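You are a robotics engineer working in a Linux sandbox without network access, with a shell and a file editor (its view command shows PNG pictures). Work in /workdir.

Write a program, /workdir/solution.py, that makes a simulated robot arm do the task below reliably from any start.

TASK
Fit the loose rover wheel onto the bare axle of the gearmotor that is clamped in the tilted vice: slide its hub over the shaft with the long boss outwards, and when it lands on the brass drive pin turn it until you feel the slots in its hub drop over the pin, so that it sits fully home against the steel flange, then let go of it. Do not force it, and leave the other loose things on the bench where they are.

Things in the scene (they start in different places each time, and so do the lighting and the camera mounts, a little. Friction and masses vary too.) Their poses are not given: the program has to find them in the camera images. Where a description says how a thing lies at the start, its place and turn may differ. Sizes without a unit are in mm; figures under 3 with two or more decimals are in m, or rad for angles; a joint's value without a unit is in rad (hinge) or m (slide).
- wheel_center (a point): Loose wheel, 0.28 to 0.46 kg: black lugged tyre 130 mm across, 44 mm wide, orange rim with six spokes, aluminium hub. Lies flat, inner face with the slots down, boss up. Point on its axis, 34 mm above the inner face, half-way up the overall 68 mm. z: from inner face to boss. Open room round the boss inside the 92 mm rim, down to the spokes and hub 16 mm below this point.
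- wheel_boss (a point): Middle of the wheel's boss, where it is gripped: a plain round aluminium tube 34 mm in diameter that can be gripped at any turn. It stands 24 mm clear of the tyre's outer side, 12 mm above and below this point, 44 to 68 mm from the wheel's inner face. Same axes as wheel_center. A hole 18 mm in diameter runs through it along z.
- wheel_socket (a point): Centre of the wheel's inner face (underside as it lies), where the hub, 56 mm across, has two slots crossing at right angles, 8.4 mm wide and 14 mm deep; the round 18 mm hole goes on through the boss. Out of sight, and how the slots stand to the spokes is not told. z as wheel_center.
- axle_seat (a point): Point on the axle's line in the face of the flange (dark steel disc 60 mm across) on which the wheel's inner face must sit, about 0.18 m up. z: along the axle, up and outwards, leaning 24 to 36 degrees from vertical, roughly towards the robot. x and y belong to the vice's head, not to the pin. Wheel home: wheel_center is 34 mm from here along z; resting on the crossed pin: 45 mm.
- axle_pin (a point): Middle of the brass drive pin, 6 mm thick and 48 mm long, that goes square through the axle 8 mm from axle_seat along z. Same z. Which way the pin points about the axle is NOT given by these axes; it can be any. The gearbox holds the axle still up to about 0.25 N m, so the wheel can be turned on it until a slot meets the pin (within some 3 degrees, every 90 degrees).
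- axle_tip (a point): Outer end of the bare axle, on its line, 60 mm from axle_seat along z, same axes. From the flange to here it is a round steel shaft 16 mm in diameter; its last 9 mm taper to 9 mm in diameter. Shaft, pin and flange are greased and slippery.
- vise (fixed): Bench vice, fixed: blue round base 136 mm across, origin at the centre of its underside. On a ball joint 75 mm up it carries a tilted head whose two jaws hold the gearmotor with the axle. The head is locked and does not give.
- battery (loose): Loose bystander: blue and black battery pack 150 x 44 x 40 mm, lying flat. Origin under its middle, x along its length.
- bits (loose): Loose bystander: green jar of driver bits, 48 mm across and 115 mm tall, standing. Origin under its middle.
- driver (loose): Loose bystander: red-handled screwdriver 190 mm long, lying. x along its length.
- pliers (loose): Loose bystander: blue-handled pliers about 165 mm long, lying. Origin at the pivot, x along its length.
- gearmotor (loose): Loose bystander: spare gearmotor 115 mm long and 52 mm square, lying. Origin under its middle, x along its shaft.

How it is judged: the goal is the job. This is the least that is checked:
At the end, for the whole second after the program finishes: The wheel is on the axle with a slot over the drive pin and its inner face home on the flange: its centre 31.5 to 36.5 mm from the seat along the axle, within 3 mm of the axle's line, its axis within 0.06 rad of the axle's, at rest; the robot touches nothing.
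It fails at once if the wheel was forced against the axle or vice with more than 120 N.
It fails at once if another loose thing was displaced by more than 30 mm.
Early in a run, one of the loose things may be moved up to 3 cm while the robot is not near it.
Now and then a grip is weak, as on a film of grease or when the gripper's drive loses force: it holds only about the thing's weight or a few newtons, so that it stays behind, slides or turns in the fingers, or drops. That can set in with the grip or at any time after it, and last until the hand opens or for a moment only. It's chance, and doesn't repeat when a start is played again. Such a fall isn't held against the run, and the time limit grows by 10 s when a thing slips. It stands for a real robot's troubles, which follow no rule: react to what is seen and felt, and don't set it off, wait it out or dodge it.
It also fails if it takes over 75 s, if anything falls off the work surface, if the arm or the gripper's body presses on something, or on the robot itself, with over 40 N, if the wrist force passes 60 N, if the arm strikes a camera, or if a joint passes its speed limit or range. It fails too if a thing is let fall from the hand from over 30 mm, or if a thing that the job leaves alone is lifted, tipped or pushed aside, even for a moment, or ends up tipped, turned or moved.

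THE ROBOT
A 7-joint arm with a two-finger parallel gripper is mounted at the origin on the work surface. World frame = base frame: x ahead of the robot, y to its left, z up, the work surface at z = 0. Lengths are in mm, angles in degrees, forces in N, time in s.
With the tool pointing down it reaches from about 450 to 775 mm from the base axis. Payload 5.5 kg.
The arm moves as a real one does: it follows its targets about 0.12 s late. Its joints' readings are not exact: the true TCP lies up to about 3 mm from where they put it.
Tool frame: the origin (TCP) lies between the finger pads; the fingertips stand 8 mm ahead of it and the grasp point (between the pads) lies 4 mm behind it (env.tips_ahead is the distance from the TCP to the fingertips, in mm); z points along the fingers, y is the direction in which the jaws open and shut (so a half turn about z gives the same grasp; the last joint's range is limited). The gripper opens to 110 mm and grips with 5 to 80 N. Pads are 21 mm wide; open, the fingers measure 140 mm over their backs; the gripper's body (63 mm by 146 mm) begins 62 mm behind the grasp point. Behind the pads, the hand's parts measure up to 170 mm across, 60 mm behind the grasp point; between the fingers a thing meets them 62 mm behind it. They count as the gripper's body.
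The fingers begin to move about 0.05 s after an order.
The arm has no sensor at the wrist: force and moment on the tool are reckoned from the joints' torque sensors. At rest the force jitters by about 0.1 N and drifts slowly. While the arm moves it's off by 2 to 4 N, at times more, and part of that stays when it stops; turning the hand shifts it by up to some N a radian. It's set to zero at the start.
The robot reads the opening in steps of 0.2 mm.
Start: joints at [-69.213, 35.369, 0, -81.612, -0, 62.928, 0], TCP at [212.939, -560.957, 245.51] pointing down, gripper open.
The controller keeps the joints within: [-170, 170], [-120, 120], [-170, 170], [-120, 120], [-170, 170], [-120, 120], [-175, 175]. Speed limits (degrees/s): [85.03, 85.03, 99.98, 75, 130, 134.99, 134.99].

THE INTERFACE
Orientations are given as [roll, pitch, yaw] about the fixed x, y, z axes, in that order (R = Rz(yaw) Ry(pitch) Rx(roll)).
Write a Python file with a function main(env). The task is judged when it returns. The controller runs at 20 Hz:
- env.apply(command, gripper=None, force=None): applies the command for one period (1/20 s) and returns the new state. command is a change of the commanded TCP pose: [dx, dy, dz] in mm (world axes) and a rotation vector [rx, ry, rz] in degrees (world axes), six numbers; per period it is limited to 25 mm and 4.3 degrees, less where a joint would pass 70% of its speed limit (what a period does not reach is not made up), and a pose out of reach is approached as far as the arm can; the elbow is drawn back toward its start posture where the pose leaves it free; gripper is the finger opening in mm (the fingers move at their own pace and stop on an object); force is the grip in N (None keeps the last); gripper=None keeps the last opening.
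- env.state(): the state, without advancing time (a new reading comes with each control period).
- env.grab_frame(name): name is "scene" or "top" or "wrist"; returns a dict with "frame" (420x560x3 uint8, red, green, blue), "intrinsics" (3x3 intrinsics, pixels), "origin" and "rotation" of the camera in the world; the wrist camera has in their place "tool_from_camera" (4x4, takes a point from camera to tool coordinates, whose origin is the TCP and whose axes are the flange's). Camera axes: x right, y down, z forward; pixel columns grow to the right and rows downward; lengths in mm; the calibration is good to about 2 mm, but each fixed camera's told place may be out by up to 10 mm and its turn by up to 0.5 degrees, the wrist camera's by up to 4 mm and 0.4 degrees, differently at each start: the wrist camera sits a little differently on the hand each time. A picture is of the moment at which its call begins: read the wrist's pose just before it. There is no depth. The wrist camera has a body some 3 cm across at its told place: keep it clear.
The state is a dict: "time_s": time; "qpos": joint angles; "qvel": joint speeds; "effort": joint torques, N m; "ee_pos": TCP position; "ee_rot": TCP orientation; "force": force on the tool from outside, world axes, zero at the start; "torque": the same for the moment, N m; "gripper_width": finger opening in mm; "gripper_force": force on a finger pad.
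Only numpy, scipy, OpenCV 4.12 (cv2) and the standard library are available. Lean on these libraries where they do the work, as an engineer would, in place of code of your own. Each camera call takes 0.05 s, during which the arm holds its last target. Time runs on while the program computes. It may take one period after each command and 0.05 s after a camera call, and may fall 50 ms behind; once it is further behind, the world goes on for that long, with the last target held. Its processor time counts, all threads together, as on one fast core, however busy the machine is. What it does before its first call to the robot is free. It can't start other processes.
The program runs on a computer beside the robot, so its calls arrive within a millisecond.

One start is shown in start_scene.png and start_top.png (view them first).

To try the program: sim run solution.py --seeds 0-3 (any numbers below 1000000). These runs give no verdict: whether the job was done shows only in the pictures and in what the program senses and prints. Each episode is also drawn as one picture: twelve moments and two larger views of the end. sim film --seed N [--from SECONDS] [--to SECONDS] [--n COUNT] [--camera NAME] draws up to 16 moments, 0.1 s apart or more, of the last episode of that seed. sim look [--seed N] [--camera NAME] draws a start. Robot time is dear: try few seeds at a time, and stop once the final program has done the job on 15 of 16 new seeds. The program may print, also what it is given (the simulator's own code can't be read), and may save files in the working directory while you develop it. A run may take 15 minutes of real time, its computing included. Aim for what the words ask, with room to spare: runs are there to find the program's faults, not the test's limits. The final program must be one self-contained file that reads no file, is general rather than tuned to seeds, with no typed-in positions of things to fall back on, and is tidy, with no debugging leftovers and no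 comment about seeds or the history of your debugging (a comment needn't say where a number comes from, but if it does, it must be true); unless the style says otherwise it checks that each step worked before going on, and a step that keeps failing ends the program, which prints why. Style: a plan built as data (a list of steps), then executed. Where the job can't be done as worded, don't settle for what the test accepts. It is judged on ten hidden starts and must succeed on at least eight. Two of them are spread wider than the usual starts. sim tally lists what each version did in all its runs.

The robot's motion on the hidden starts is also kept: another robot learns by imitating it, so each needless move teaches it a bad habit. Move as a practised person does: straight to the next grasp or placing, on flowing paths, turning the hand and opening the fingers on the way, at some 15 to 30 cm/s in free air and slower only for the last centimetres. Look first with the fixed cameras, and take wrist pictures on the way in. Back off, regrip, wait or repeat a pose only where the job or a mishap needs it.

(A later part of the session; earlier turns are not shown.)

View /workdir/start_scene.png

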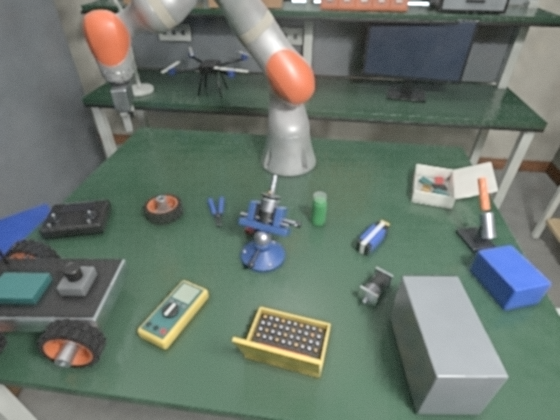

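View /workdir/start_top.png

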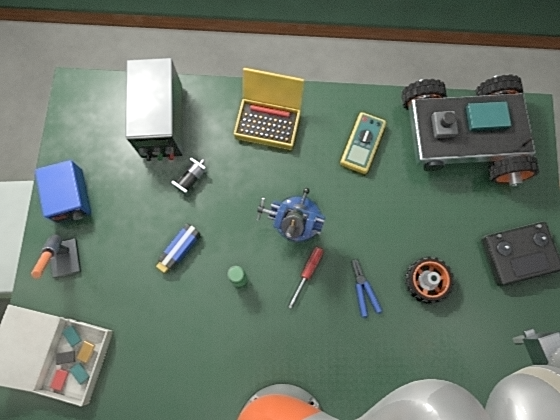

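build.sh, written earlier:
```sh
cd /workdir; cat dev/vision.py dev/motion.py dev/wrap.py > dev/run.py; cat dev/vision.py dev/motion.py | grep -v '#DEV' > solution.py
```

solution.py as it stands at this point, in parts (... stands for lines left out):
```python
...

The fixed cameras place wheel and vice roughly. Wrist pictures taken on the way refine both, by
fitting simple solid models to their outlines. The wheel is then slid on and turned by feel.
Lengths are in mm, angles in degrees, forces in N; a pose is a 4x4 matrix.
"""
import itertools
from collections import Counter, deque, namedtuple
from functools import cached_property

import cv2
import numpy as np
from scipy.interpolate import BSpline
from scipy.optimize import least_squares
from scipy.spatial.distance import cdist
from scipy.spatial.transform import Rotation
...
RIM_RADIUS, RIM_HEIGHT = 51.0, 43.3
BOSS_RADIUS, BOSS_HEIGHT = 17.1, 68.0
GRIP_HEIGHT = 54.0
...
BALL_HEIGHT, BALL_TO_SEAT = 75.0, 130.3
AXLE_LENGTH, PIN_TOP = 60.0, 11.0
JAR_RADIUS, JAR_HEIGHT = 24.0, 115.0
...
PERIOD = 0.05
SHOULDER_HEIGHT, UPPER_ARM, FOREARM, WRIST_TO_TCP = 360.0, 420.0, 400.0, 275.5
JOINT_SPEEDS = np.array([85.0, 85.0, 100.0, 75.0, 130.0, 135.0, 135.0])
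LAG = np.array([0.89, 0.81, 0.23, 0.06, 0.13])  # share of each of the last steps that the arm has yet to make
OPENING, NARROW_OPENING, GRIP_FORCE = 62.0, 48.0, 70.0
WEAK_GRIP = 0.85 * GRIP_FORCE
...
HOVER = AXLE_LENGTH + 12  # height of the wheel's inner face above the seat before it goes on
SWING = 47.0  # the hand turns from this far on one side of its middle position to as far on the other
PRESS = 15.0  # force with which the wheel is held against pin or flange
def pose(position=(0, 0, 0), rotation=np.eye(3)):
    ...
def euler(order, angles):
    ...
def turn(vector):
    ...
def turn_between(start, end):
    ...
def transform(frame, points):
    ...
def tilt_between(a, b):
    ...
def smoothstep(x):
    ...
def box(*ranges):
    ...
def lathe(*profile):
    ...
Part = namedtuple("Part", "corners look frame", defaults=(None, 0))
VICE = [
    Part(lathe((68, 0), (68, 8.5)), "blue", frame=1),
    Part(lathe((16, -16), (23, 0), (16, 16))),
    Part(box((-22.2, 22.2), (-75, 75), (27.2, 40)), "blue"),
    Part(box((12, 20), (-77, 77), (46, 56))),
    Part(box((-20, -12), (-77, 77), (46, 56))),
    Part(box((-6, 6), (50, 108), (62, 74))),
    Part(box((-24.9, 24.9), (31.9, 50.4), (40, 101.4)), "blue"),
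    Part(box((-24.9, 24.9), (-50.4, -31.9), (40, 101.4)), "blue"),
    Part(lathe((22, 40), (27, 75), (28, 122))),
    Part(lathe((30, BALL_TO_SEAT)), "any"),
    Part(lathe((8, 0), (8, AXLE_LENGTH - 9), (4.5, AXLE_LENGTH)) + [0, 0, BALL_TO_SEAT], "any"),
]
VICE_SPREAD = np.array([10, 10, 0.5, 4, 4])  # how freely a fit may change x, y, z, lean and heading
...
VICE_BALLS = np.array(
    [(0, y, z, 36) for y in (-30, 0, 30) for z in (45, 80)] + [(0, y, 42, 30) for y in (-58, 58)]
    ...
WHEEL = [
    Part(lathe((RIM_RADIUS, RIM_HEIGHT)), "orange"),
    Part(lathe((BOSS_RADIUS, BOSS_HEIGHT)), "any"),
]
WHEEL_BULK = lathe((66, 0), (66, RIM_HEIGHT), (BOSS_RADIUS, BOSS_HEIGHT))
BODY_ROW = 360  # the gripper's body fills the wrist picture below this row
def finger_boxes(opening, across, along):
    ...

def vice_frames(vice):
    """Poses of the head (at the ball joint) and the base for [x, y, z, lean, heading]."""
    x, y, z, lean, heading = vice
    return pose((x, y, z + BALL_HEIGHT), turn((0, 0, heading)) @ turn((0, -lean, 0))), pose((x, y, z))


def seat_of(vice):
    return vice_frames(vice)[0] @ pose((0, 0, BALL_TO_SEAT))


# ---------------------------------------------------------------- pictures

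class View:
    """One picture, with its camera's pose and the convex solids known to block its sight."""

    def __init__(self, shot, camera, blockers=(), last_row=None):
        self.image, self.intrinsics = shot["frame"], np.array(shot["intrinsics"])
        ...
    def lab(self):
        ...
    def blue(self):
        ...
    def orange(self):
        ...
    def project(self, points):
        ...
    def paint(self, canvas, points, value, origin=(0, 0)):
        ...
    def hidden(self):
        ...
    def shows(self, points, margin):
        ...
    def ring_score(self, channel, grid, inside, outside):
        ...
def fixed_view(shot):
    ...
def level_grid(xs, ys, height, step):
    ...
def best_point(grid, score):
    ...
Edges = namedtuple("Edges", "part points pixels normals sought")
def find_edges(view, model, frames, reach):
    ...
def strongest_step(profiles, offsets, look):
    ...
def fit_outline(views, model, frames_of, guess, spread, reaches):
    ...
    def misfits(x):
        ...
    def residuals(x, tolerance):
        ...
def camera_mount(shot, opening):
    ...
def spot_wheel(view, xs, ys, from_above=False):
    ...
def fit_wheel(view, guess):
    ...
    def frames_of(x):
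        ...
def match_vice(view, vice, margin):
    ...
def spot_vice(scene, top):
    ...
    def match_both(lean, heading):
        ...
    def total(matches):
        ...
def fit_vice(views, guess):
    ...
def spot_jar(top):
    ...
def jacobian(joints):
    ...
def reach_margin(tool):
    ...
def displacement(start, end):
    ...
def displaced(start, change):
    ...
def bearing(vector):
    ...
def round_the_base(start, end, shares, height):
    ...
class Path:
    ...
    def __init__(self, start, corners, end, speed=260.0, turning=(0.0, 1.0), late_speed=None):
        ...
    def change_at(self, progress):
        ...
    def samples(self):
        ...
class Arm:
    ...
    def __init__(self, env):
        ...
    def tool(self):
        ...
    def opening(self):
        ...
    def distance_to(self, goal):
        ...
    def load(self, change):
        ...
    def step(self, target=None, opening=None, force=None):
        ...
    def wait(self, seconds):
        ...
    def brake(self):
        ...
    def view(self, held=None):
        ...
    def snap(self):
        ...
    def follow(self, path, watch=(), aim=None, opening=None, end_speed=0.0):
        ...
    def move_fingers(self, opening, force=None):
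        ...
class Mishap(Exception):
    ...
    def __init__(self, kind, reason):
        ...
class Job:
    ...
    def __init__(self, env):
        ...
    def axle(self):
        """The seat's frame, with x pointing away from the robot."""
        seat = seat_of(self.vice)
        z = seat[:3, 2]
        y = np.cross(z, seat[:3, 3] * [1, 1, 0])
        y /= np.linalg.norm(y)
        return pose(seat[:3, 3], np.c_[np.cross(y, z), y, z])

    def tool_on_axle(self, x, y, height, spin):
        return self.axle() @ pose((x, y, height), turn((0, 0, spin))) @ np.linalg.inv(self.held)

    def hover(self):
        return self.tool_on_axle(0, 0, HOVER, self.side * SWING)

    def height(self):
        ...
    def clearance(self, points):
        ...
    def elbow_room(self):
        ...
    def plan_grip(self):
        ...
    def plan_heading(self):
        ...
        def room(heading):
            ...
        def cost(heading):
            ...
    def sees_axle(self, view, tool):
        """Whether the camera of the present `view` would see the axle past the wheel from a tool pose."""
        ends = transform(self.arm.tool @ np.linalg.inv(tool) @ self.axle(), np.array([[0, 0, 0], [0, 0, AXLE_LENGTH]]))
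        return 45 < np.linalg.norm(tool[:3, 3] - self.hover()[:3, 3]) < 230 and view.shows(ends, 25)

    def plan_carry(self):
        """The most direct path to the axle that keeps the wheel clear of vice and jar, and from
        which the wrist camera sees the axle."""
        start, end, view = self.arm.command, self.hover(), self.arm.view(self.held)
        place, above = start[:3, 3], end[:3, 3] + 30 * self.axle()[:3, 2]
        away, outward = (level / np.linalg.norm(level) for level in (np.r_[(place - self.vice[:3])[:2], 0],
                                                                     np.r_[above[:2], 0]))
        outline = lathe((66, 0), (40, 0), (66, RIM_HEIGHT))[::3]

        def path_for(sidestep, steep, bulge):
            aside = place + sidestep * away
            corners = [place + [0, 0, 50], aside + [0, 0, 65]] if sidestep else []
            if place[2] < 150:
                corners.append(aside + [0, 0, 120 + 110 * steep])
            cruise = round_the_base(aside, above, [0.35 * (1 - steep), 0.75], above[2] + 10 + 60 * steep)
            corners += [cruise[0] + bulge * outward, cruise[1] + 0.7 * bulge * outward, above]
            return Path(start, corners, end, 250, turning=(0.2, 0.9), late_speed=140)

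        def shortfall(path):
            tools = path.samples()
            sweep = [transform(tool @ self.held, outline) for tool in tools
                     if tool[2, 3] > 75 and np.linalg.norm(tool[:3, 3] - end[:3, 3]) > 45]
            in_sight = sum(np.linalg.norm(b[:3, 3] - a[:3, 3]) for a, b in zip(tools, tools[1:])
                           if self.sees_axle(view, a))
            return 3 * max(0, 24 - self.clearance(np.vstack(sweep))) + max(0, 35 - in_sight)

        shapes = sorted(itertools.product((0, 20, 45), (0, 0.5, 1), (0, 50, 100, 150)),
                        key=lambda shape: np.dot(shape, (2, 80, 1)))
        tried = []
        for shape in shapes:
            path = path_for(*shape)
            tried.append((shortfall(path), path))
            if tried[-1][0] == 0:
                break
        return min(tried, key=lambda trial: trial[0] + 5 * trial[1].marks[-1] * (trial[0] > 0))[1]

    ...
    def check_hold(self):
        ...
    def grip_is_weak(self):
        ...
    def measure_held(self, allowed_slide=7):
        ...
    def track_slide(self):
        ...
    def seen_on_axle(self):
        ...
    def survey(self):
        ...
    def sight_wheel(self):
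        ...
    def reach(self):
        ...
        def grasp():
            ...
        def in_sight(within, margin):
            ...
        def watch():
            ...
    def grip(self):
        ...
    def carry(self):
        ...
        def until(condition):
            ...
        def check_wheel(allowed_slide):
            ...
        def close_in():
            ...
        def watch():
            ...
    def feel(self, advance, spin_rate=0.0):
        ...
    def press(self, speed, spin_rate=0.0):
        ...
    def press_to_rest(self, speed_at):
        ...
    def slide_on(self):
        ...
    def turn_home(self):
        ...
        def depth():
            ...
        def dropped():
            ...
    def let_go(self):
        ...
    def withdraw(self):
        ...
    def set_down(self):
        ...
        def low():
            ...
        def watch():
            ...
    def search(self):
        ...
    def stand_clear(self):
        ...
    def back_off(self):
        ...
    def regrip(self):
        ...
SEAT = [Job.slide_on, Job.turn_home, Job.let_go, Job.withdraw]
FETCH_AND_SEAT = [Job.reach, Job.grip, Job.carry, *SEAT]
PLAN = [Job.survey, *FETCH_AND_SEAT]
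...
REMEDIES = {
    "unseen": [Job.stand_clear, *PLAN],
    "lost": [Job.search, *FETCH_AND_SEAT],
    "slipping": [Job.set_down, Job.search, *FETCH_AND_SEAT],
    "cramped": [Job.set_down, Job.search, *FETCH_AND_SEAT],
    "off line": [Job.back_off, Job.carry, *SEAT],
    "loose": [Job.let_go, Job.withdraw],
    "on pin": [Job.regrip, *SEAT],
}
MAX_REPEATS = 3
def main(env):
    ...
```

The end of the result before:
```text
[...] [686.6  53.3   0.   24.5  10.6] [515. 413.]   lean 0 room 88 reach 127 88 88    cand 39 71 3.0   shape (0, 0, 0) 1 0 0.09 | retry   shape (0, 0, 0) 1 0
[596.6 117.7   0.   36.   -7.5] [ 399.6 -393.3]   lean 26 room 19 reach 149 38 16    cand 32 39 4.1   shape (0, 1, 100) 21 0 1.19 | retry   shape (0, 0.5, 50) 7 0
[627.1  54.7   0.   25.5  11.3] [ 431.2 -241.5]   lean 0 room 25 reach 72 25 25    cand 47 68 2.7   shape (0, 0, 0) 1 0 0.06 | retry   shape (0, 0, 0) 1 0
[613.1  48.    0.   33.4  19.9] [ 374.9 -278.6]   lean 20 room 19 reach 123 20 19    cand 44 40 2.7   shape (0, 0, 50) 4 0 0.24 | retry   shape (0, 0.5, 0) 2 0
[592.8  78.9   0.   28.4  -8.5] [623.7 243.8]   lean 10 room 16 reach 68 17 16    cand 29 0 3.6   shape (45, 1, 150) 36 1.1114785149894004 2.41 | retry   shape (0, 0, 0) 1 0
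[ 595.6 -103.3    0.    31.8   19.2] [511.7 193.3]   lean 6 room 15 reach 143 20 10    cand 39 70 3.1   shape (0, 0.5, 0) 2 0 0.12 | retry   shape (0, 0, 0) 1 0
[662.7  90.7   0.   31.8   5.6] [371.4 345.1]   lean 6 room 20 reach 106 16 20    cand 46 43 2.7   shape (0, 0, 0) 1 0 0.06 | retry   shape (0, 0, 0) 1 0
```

```bash
cd /workdir; python3 - <<'E'
def rep(a,b):
    global s
    assert a in s,a
    s=s.replace(a,b)
s=open('dev/vision.py').read()
i=s.index("def seat_of");j=s.index("# ---------------------------------------------------------------- pictures")
s=s[:i]+'''@lru_cache
def axle_frame(*vice):
    """The seat's pose, with z along the axle and x pointing away from the robot."""
    seat = vice_frames(vice)[0] @ pose((0, 0, BALL_TO_SEAT))
    z = seat[:3, 2]
    y = np.cross(z, seat[:3, 3] * [1, 1, 0])
    y /= np.linalg.norm(y)
    return pose(seat[:3, 3], np.c_[np.cross(y, z), y, z])


'''+s[j:]
rep("import cached_property","import cached_property, lru_cache")
open('dev/vision.py','w').write(s)
s=open('dev/motion.py').read()
i=s.index('        """The seat\'s frame');j=s.index("    def tool_on_axle")
s=s[:i]+"        return axle_frame(*self.vice)\n\n"+s[j:]
rep('''        ends = transform(self.arm.tool @ np.linalg.inv(tool) @ self.axle(), np.array([[0, 0, 0], [0, 0, AXLE_LENGTH]]))
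        return 45 < np.linalg.norm(tool[:3, 3] - self.hover()[:3, 3]) < 230 and view.shows(ends, 25)
''','''        if not 45 < np.linalg.norm(tool[:3, 3] - self.hover()[:3, 3]) < 230:
            return False
        axle = view.camera @ np.linalg.inv(tool @ self.arm.mount) @ self.axle()
        return view.shows(transform(axle, np.array([[0, 0, 0], [0, 0, AXLE_LENGTH]])), 25)
''')
rep('''        away, outward = (level / np.linalg.norm(level) for level in (np.r_[(place - self.vice[:3])[:2], 0],
                                                                     np.r_[above[:2], 0]))
''','''        away, outward = (turn((0, 0, bearing(vector)))[:, 0] for vector in (place - self.vice[:3], above))
''')
rep('''            print("   cand", round(self.clearance(np.vstack(sweep))), round(in_sight), round(path.marks[-1], 1))  #DEV\n''','')
rep("if tried[-1][0] == 0:","if tried[-1][0] < 3:")
rep("key=lambda trial: trial[0] + 5 * trial[1].marks[-1] * (trial[0] > 0))[1]","key=lambda trial: trial[0])[1]")
open('dev/motion.py','w').write(s)
E
sh dev/build.sh; awk 'length>120' solution.py; sim run dev/run.py --seeds 102 | grep -v "wheel fit"; sim run solution.py --seeds 200-207 | grep -v drawn
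```

```text
seed 102: ran (18.27 s, 0.17 s of it while the program computed)
  peaks (forces smoothed over 0.04 s; joint_speed as a share of its limit): {'wrist_N': 15.98, 'joint_speed': 0.36}
  printed:
    survey 0.12
      ring [376.  230.   43.3] 0.8562458
      jar [433. 112. 115.] 3.7924902
      survey [575.9  -9.4   0.   32.8  -8.4] [376. 230.]
    reach 0.28
      lean 30
      heading 16 -12 33
      ring [346.  220.   43.3] 0.7304802
    grip 4.62
    carry 4.92
      shape (0, 0.5, 100) 15 0
    carry: the grip has lost force
    set_down 5.42
    set_down: the fingers are 2 mm apart, not on the boss
    search 5.42
      ring [345.01009528 219.0833676   43.3       ] 0.56010413
    reach 5.92
      lean 30
      heading -23 -11 13
      ring [344.62498433 218.68431739  43.3       ] 0.5602046
    grip 6.88
    carry 7.17
      shape (0, 0, 100) 10 0
      held 7.425 [ 0.8 -0.3  1.5] 0.2 70
      held 9.125 [ 0.7 -0.2  1.3] 0.4 70
      vice fit [574.8, -13.1, 0.2, 32.3, -9.9] {'any': 134, 'blue': 55} [0.96 1.  ]
      held 9.325 [ 0.7 -0.2  1.2] 0.4 70
      vice fit [574.8, -12.8, 0.7, 32.2, -9.7] {'any': 269, 'blue': 99} [0.94 0.81]
      held 9.825 [ 0.7 -0.2  1.2] 0.4 70
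    slide_on 10.43
      held 13.325 [ 0.8 -0.2  1.2] 0.5 70
    turn_home 13.38
    let_go 15.97
      on axle [-2.8  0.7 -0.9  0.4]
    withdraw 16.32
    The wheel is home: its inner face is seen -0.9 mm from the flange.
    /workdir/data/r_574_-12.pkl
    qmax [ 69.2  50.6  20.7 114.1  24.   94.2  34.8]
seed 102 drawn, picture: /workdir/pics/film_50_102.png
1 run
seed 200: ran (17.5 s, 0.15 s of it while the program computed)
  peaks (forces smoothed over 0.04 s; joint_speed as a share of its limit): {'wrist_N': 14.94, 'joint_speed': 0.41}
  printed:
    The wheel is home: its inner face is seen +0.8 mm from the flange.
seed 201: ran (16.06 s, 0.16 s of it while the program computed)
  peaks (forces smoothed over 0.04 s; joint_speed as a share of its limit): {'wrist_N': 25.97, 'joint_speed': 0.33}
  printed:
    The wheel is home: its inner face is seen +0.3 mm from the flange.
seed 202: ran (15.88 s, 0.18 s of it while the program computed)
  peaks (forces smoothed over 0.04 s; joint_speed as a share of its limit): {'wrist_N': 20.25, 'joint_speed': 0.35}
  printed:
    The wheel is home: its inner face is seen -1.5 mm from the flange.
seed 203: ran (13.45 s, 0.15 s of it while the program computed)
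  peaks (forces smoothed over 0.04 s; joint_speed as a share of its limit): {'wrist_N': 15.69, 'joint_speed': 0.33}
  printed:
    The wheel is home: its inner face is seen -0.2 mm from the flange.
seed 204: ran (23.3 s, 0.15 s of it while the program computed)
  peaks (forces smoothed over 0.04 s; joint_speed as a share of its limit): {'wrist_N': 17.54, 'joint_speed': 0.49}
  printed:
    carry: the wheel has moved in the fingers
    The wheel is home: its inner face is seen -3.4 mm from the flange.
seed 205: ran (17.63 s, 0.13 s of it while the program computed)
  peaks (forces smoothed over 0.04 s; joint_speed as a share of its limit): {'wrist_N': 13.86, 'joint_speed': 0.5}
  printed:
    The wheel is home: its inner face is seen -2.0 mm from the flange.
seed 206: ran (18.01 s, 0.16 s of it while the program computed)
  peaks (forces smoothed over 0.04 s; joint_speed as a share of its limit): {'wrist_N': 13.52, 'joint_speed': 0.68}
  printed:
    The wheel is home: its inner face is seen -0.9 mm from the flange.
seed 207: ran (13.54 s, 0.14 s of it while the program computed)
  peaks (forces smoothed over 0.04 s; joint_speed as a share of its limit): {'wrist_N': 13.55, 'joint_speed': 0.5}
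  printed:
    The wheel is home: its inner face is seen +0.2 mm from the flange.
8 run
```

```bash
cd /workdir; sim run solution.py --seeds 208-215 | grep -v drawn; python3 - <<'E'
import glob,cv2,numpy as np,os
fs=[max(glob.glob(f'pics/film_*_{s}.png'),key=os.path.getmtime) for s in range(200,216)]
ims=[cv2.resize(cv2.imread(f)[675:,:600],None,fx=.75,fy=.75) for f in fs]
cv2.imwrite('pics/ends.png',np.vstack([np.hstack(ims[i:i+4]) for i in range(0,16,4)]))
E
sim film --seed 204 --from 4 --to 20 --n 16 --camera wrist
```

View /workdir/pics/ends.png

```text
seed 208: ran (13.6 s, 0.2 s of it while the program computed)
  peaks (forces smoothed over 0.04 s; joint_speed as a share of its limit): {'wrist_N': 15.72, 'joint_speed': 0.49}
  printed:
    The wheel is home: its inner face is seen +0.3 mm from the flange.
seed 209: ran (16.05 s, 0.15 s of it while the program computed)
  peaks (forces smoothed over 0.04 s; joint_speed as a share of its limit): {'wrist_N': 13.33, 'joint_speed': 0.34}
  printed:
    The wheel is home: its inner face is seen -0.2 mm from the flange.
seed 210: ran (14.56 s, 0.16 s of it while the program computed)
  peaks (forces smoothed over 0.04 s; joint_speed as a share of its limit): {'wrist_N': 15.97, 'joint_speed': 0.41}
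  printed:
    The wheel is home: its inner face is seen -0.6 mm from the flange.
seed 211: ran (13.62 s, 0.17 s of it while the program computed)
  peaks (forces smoothed over 0.04 s; joint_speed as a share of its limit): {'wrist_N': 22.97, 'joint_speed': 0.4}
  printed:
    The wheel is home: its inner face is seen +1.1 mm from the flange.
seed 212: ran (23.86 s, 0.16 s of it while the program computed)
  peaks (forces smoothed over 0.04 s; joint_speed as a share of its limit): {'wrist_N': 22.66, 'joint_speed': 0.66}
  printed:
    reach: the wrist camera does not see the wheel lying boss up
    carry: the grip has lost force
    set_down: the fingers are 0 mm apart, not on the boss
    The wheel is home: its inner face is seen -0.8 mm from the flange.
seed 213: ran (17.27 s, 0.17 s of it while the program computed)
  peaks (forces smoothed over 0.04 s; joint_speed as a share of its limit): {'wrist_N': 21.97, 'joint_speed': 0.5}
  printed:
    The wheel is home: its inner face is seen -0.7 mm from the flange.
seed 214: ran (16.34 s, 0.14 s of it while the program computed)
  peaks (forces smoothed over 0.04 s; joint_speed as a share of its limit): {'wrist_N': 18.93, 'joint_speed': 0.4}
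  printed:
    The wheel is home: its inner face is seen -0.9 mm from the flange.
seed 215: ran (16.08 s, 0.18 s of it while the program computed)
  peaks (forces smoothed over 0.04 s; joint_speed as a share of its limit): {'wrist_N': 26.29, 'joint_speed': 0.34}
  printed:
    The wheel is home: its inner face is seen +0.4 mm from the flange.
8 run
picture: /workdir/pics/part_2_204.png
```

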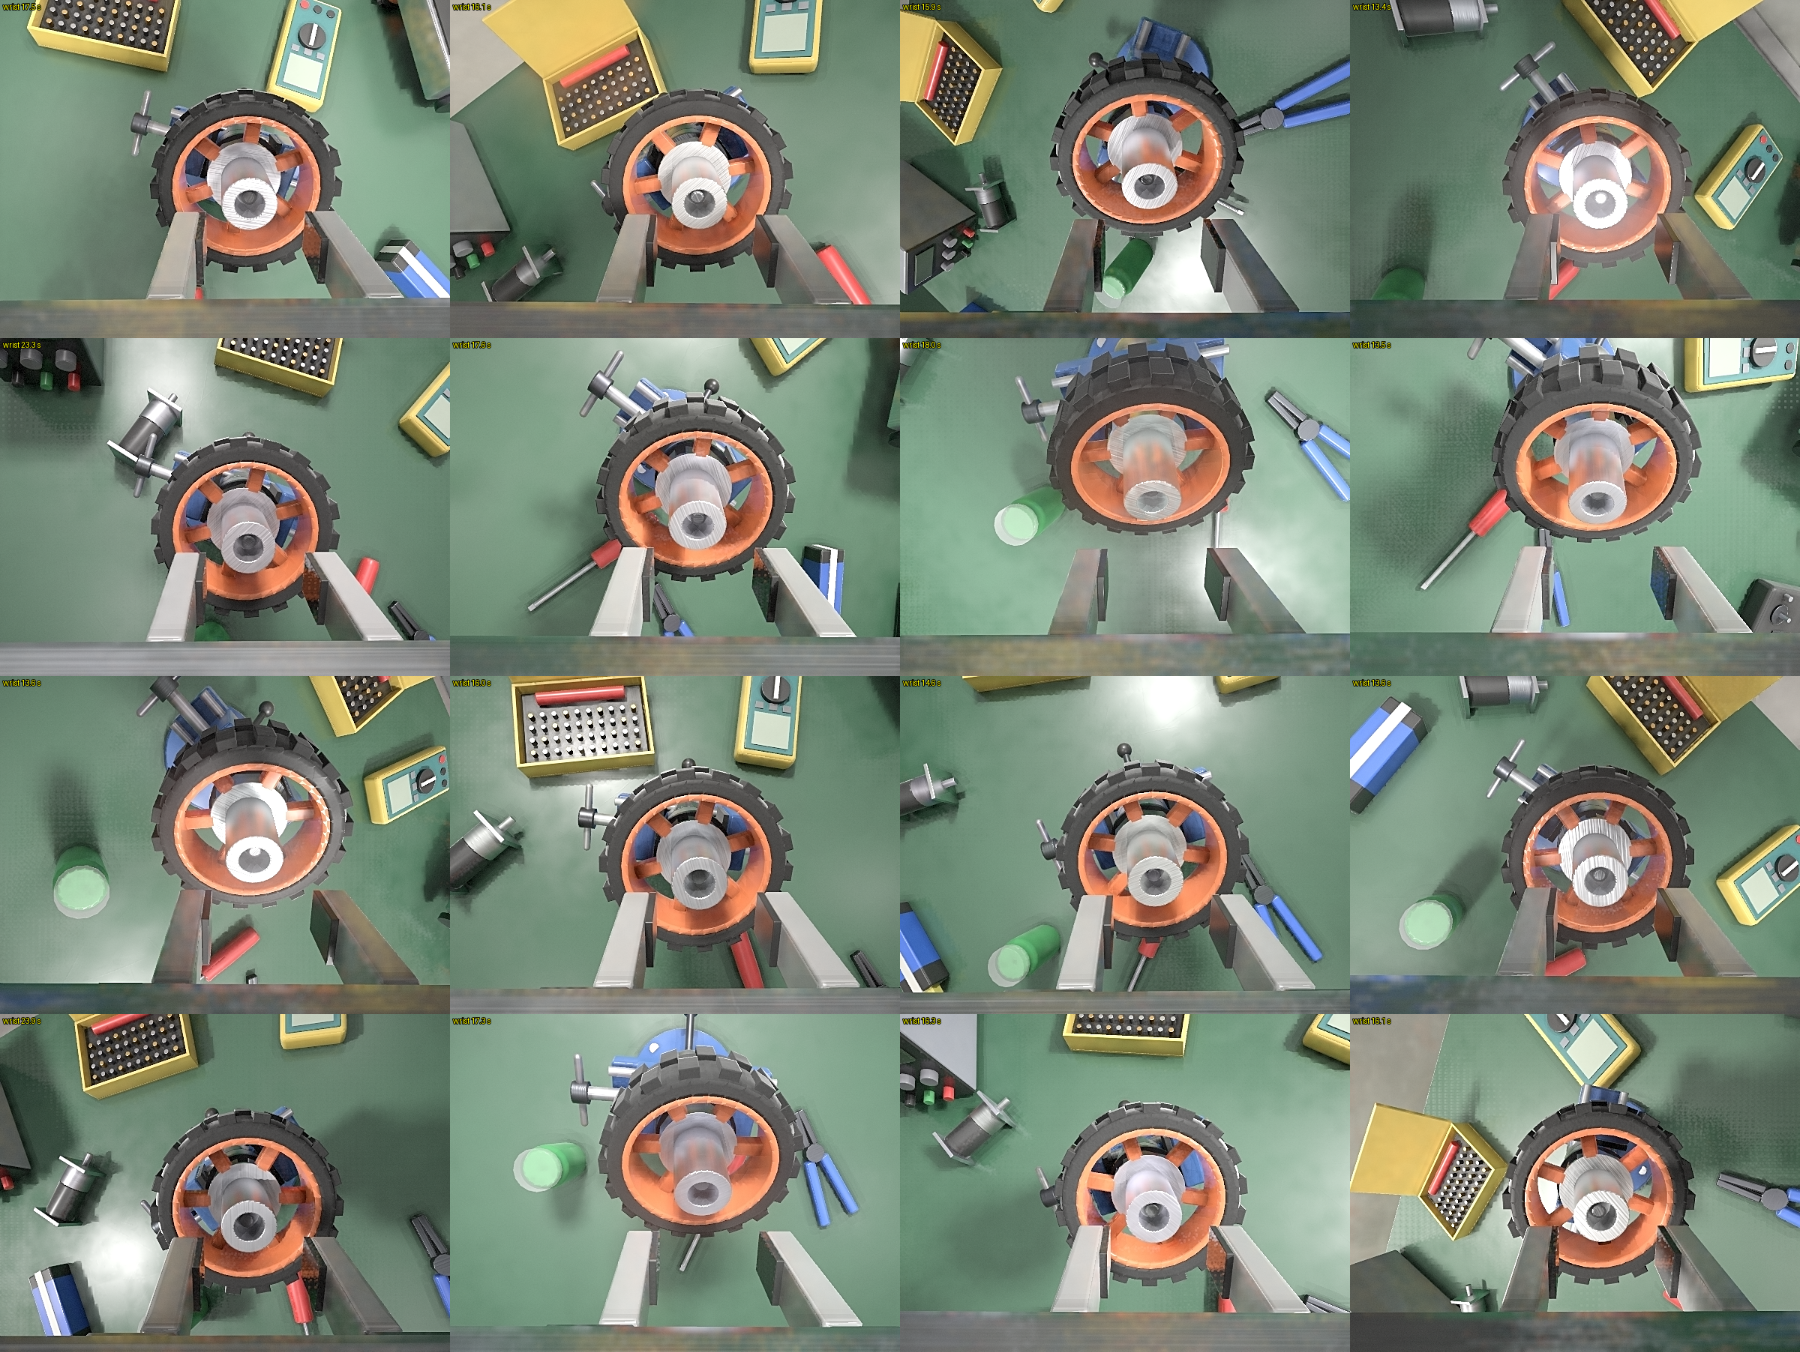

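View /workdir/pics/part_2_204.png

```bash
cd /workdir; sim film --seed 212 --from 1.4 --to 2.9 --n 16 --camera wrist; cp $(ls -t pics/part_*_212.png | head -1) pics/z.png
```

View /workdir/pics/z.png

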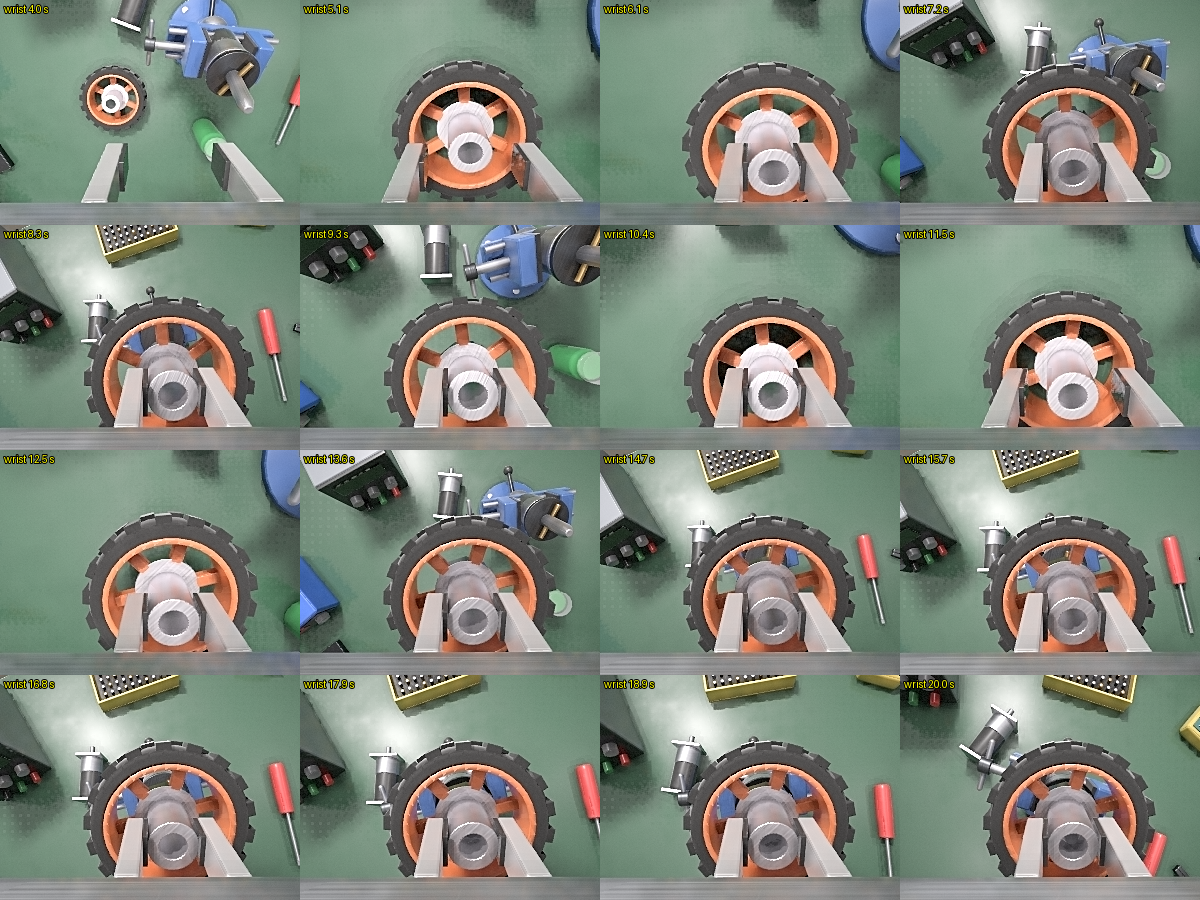

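```text
picture: /workdir/pics/part_3_212.png
```

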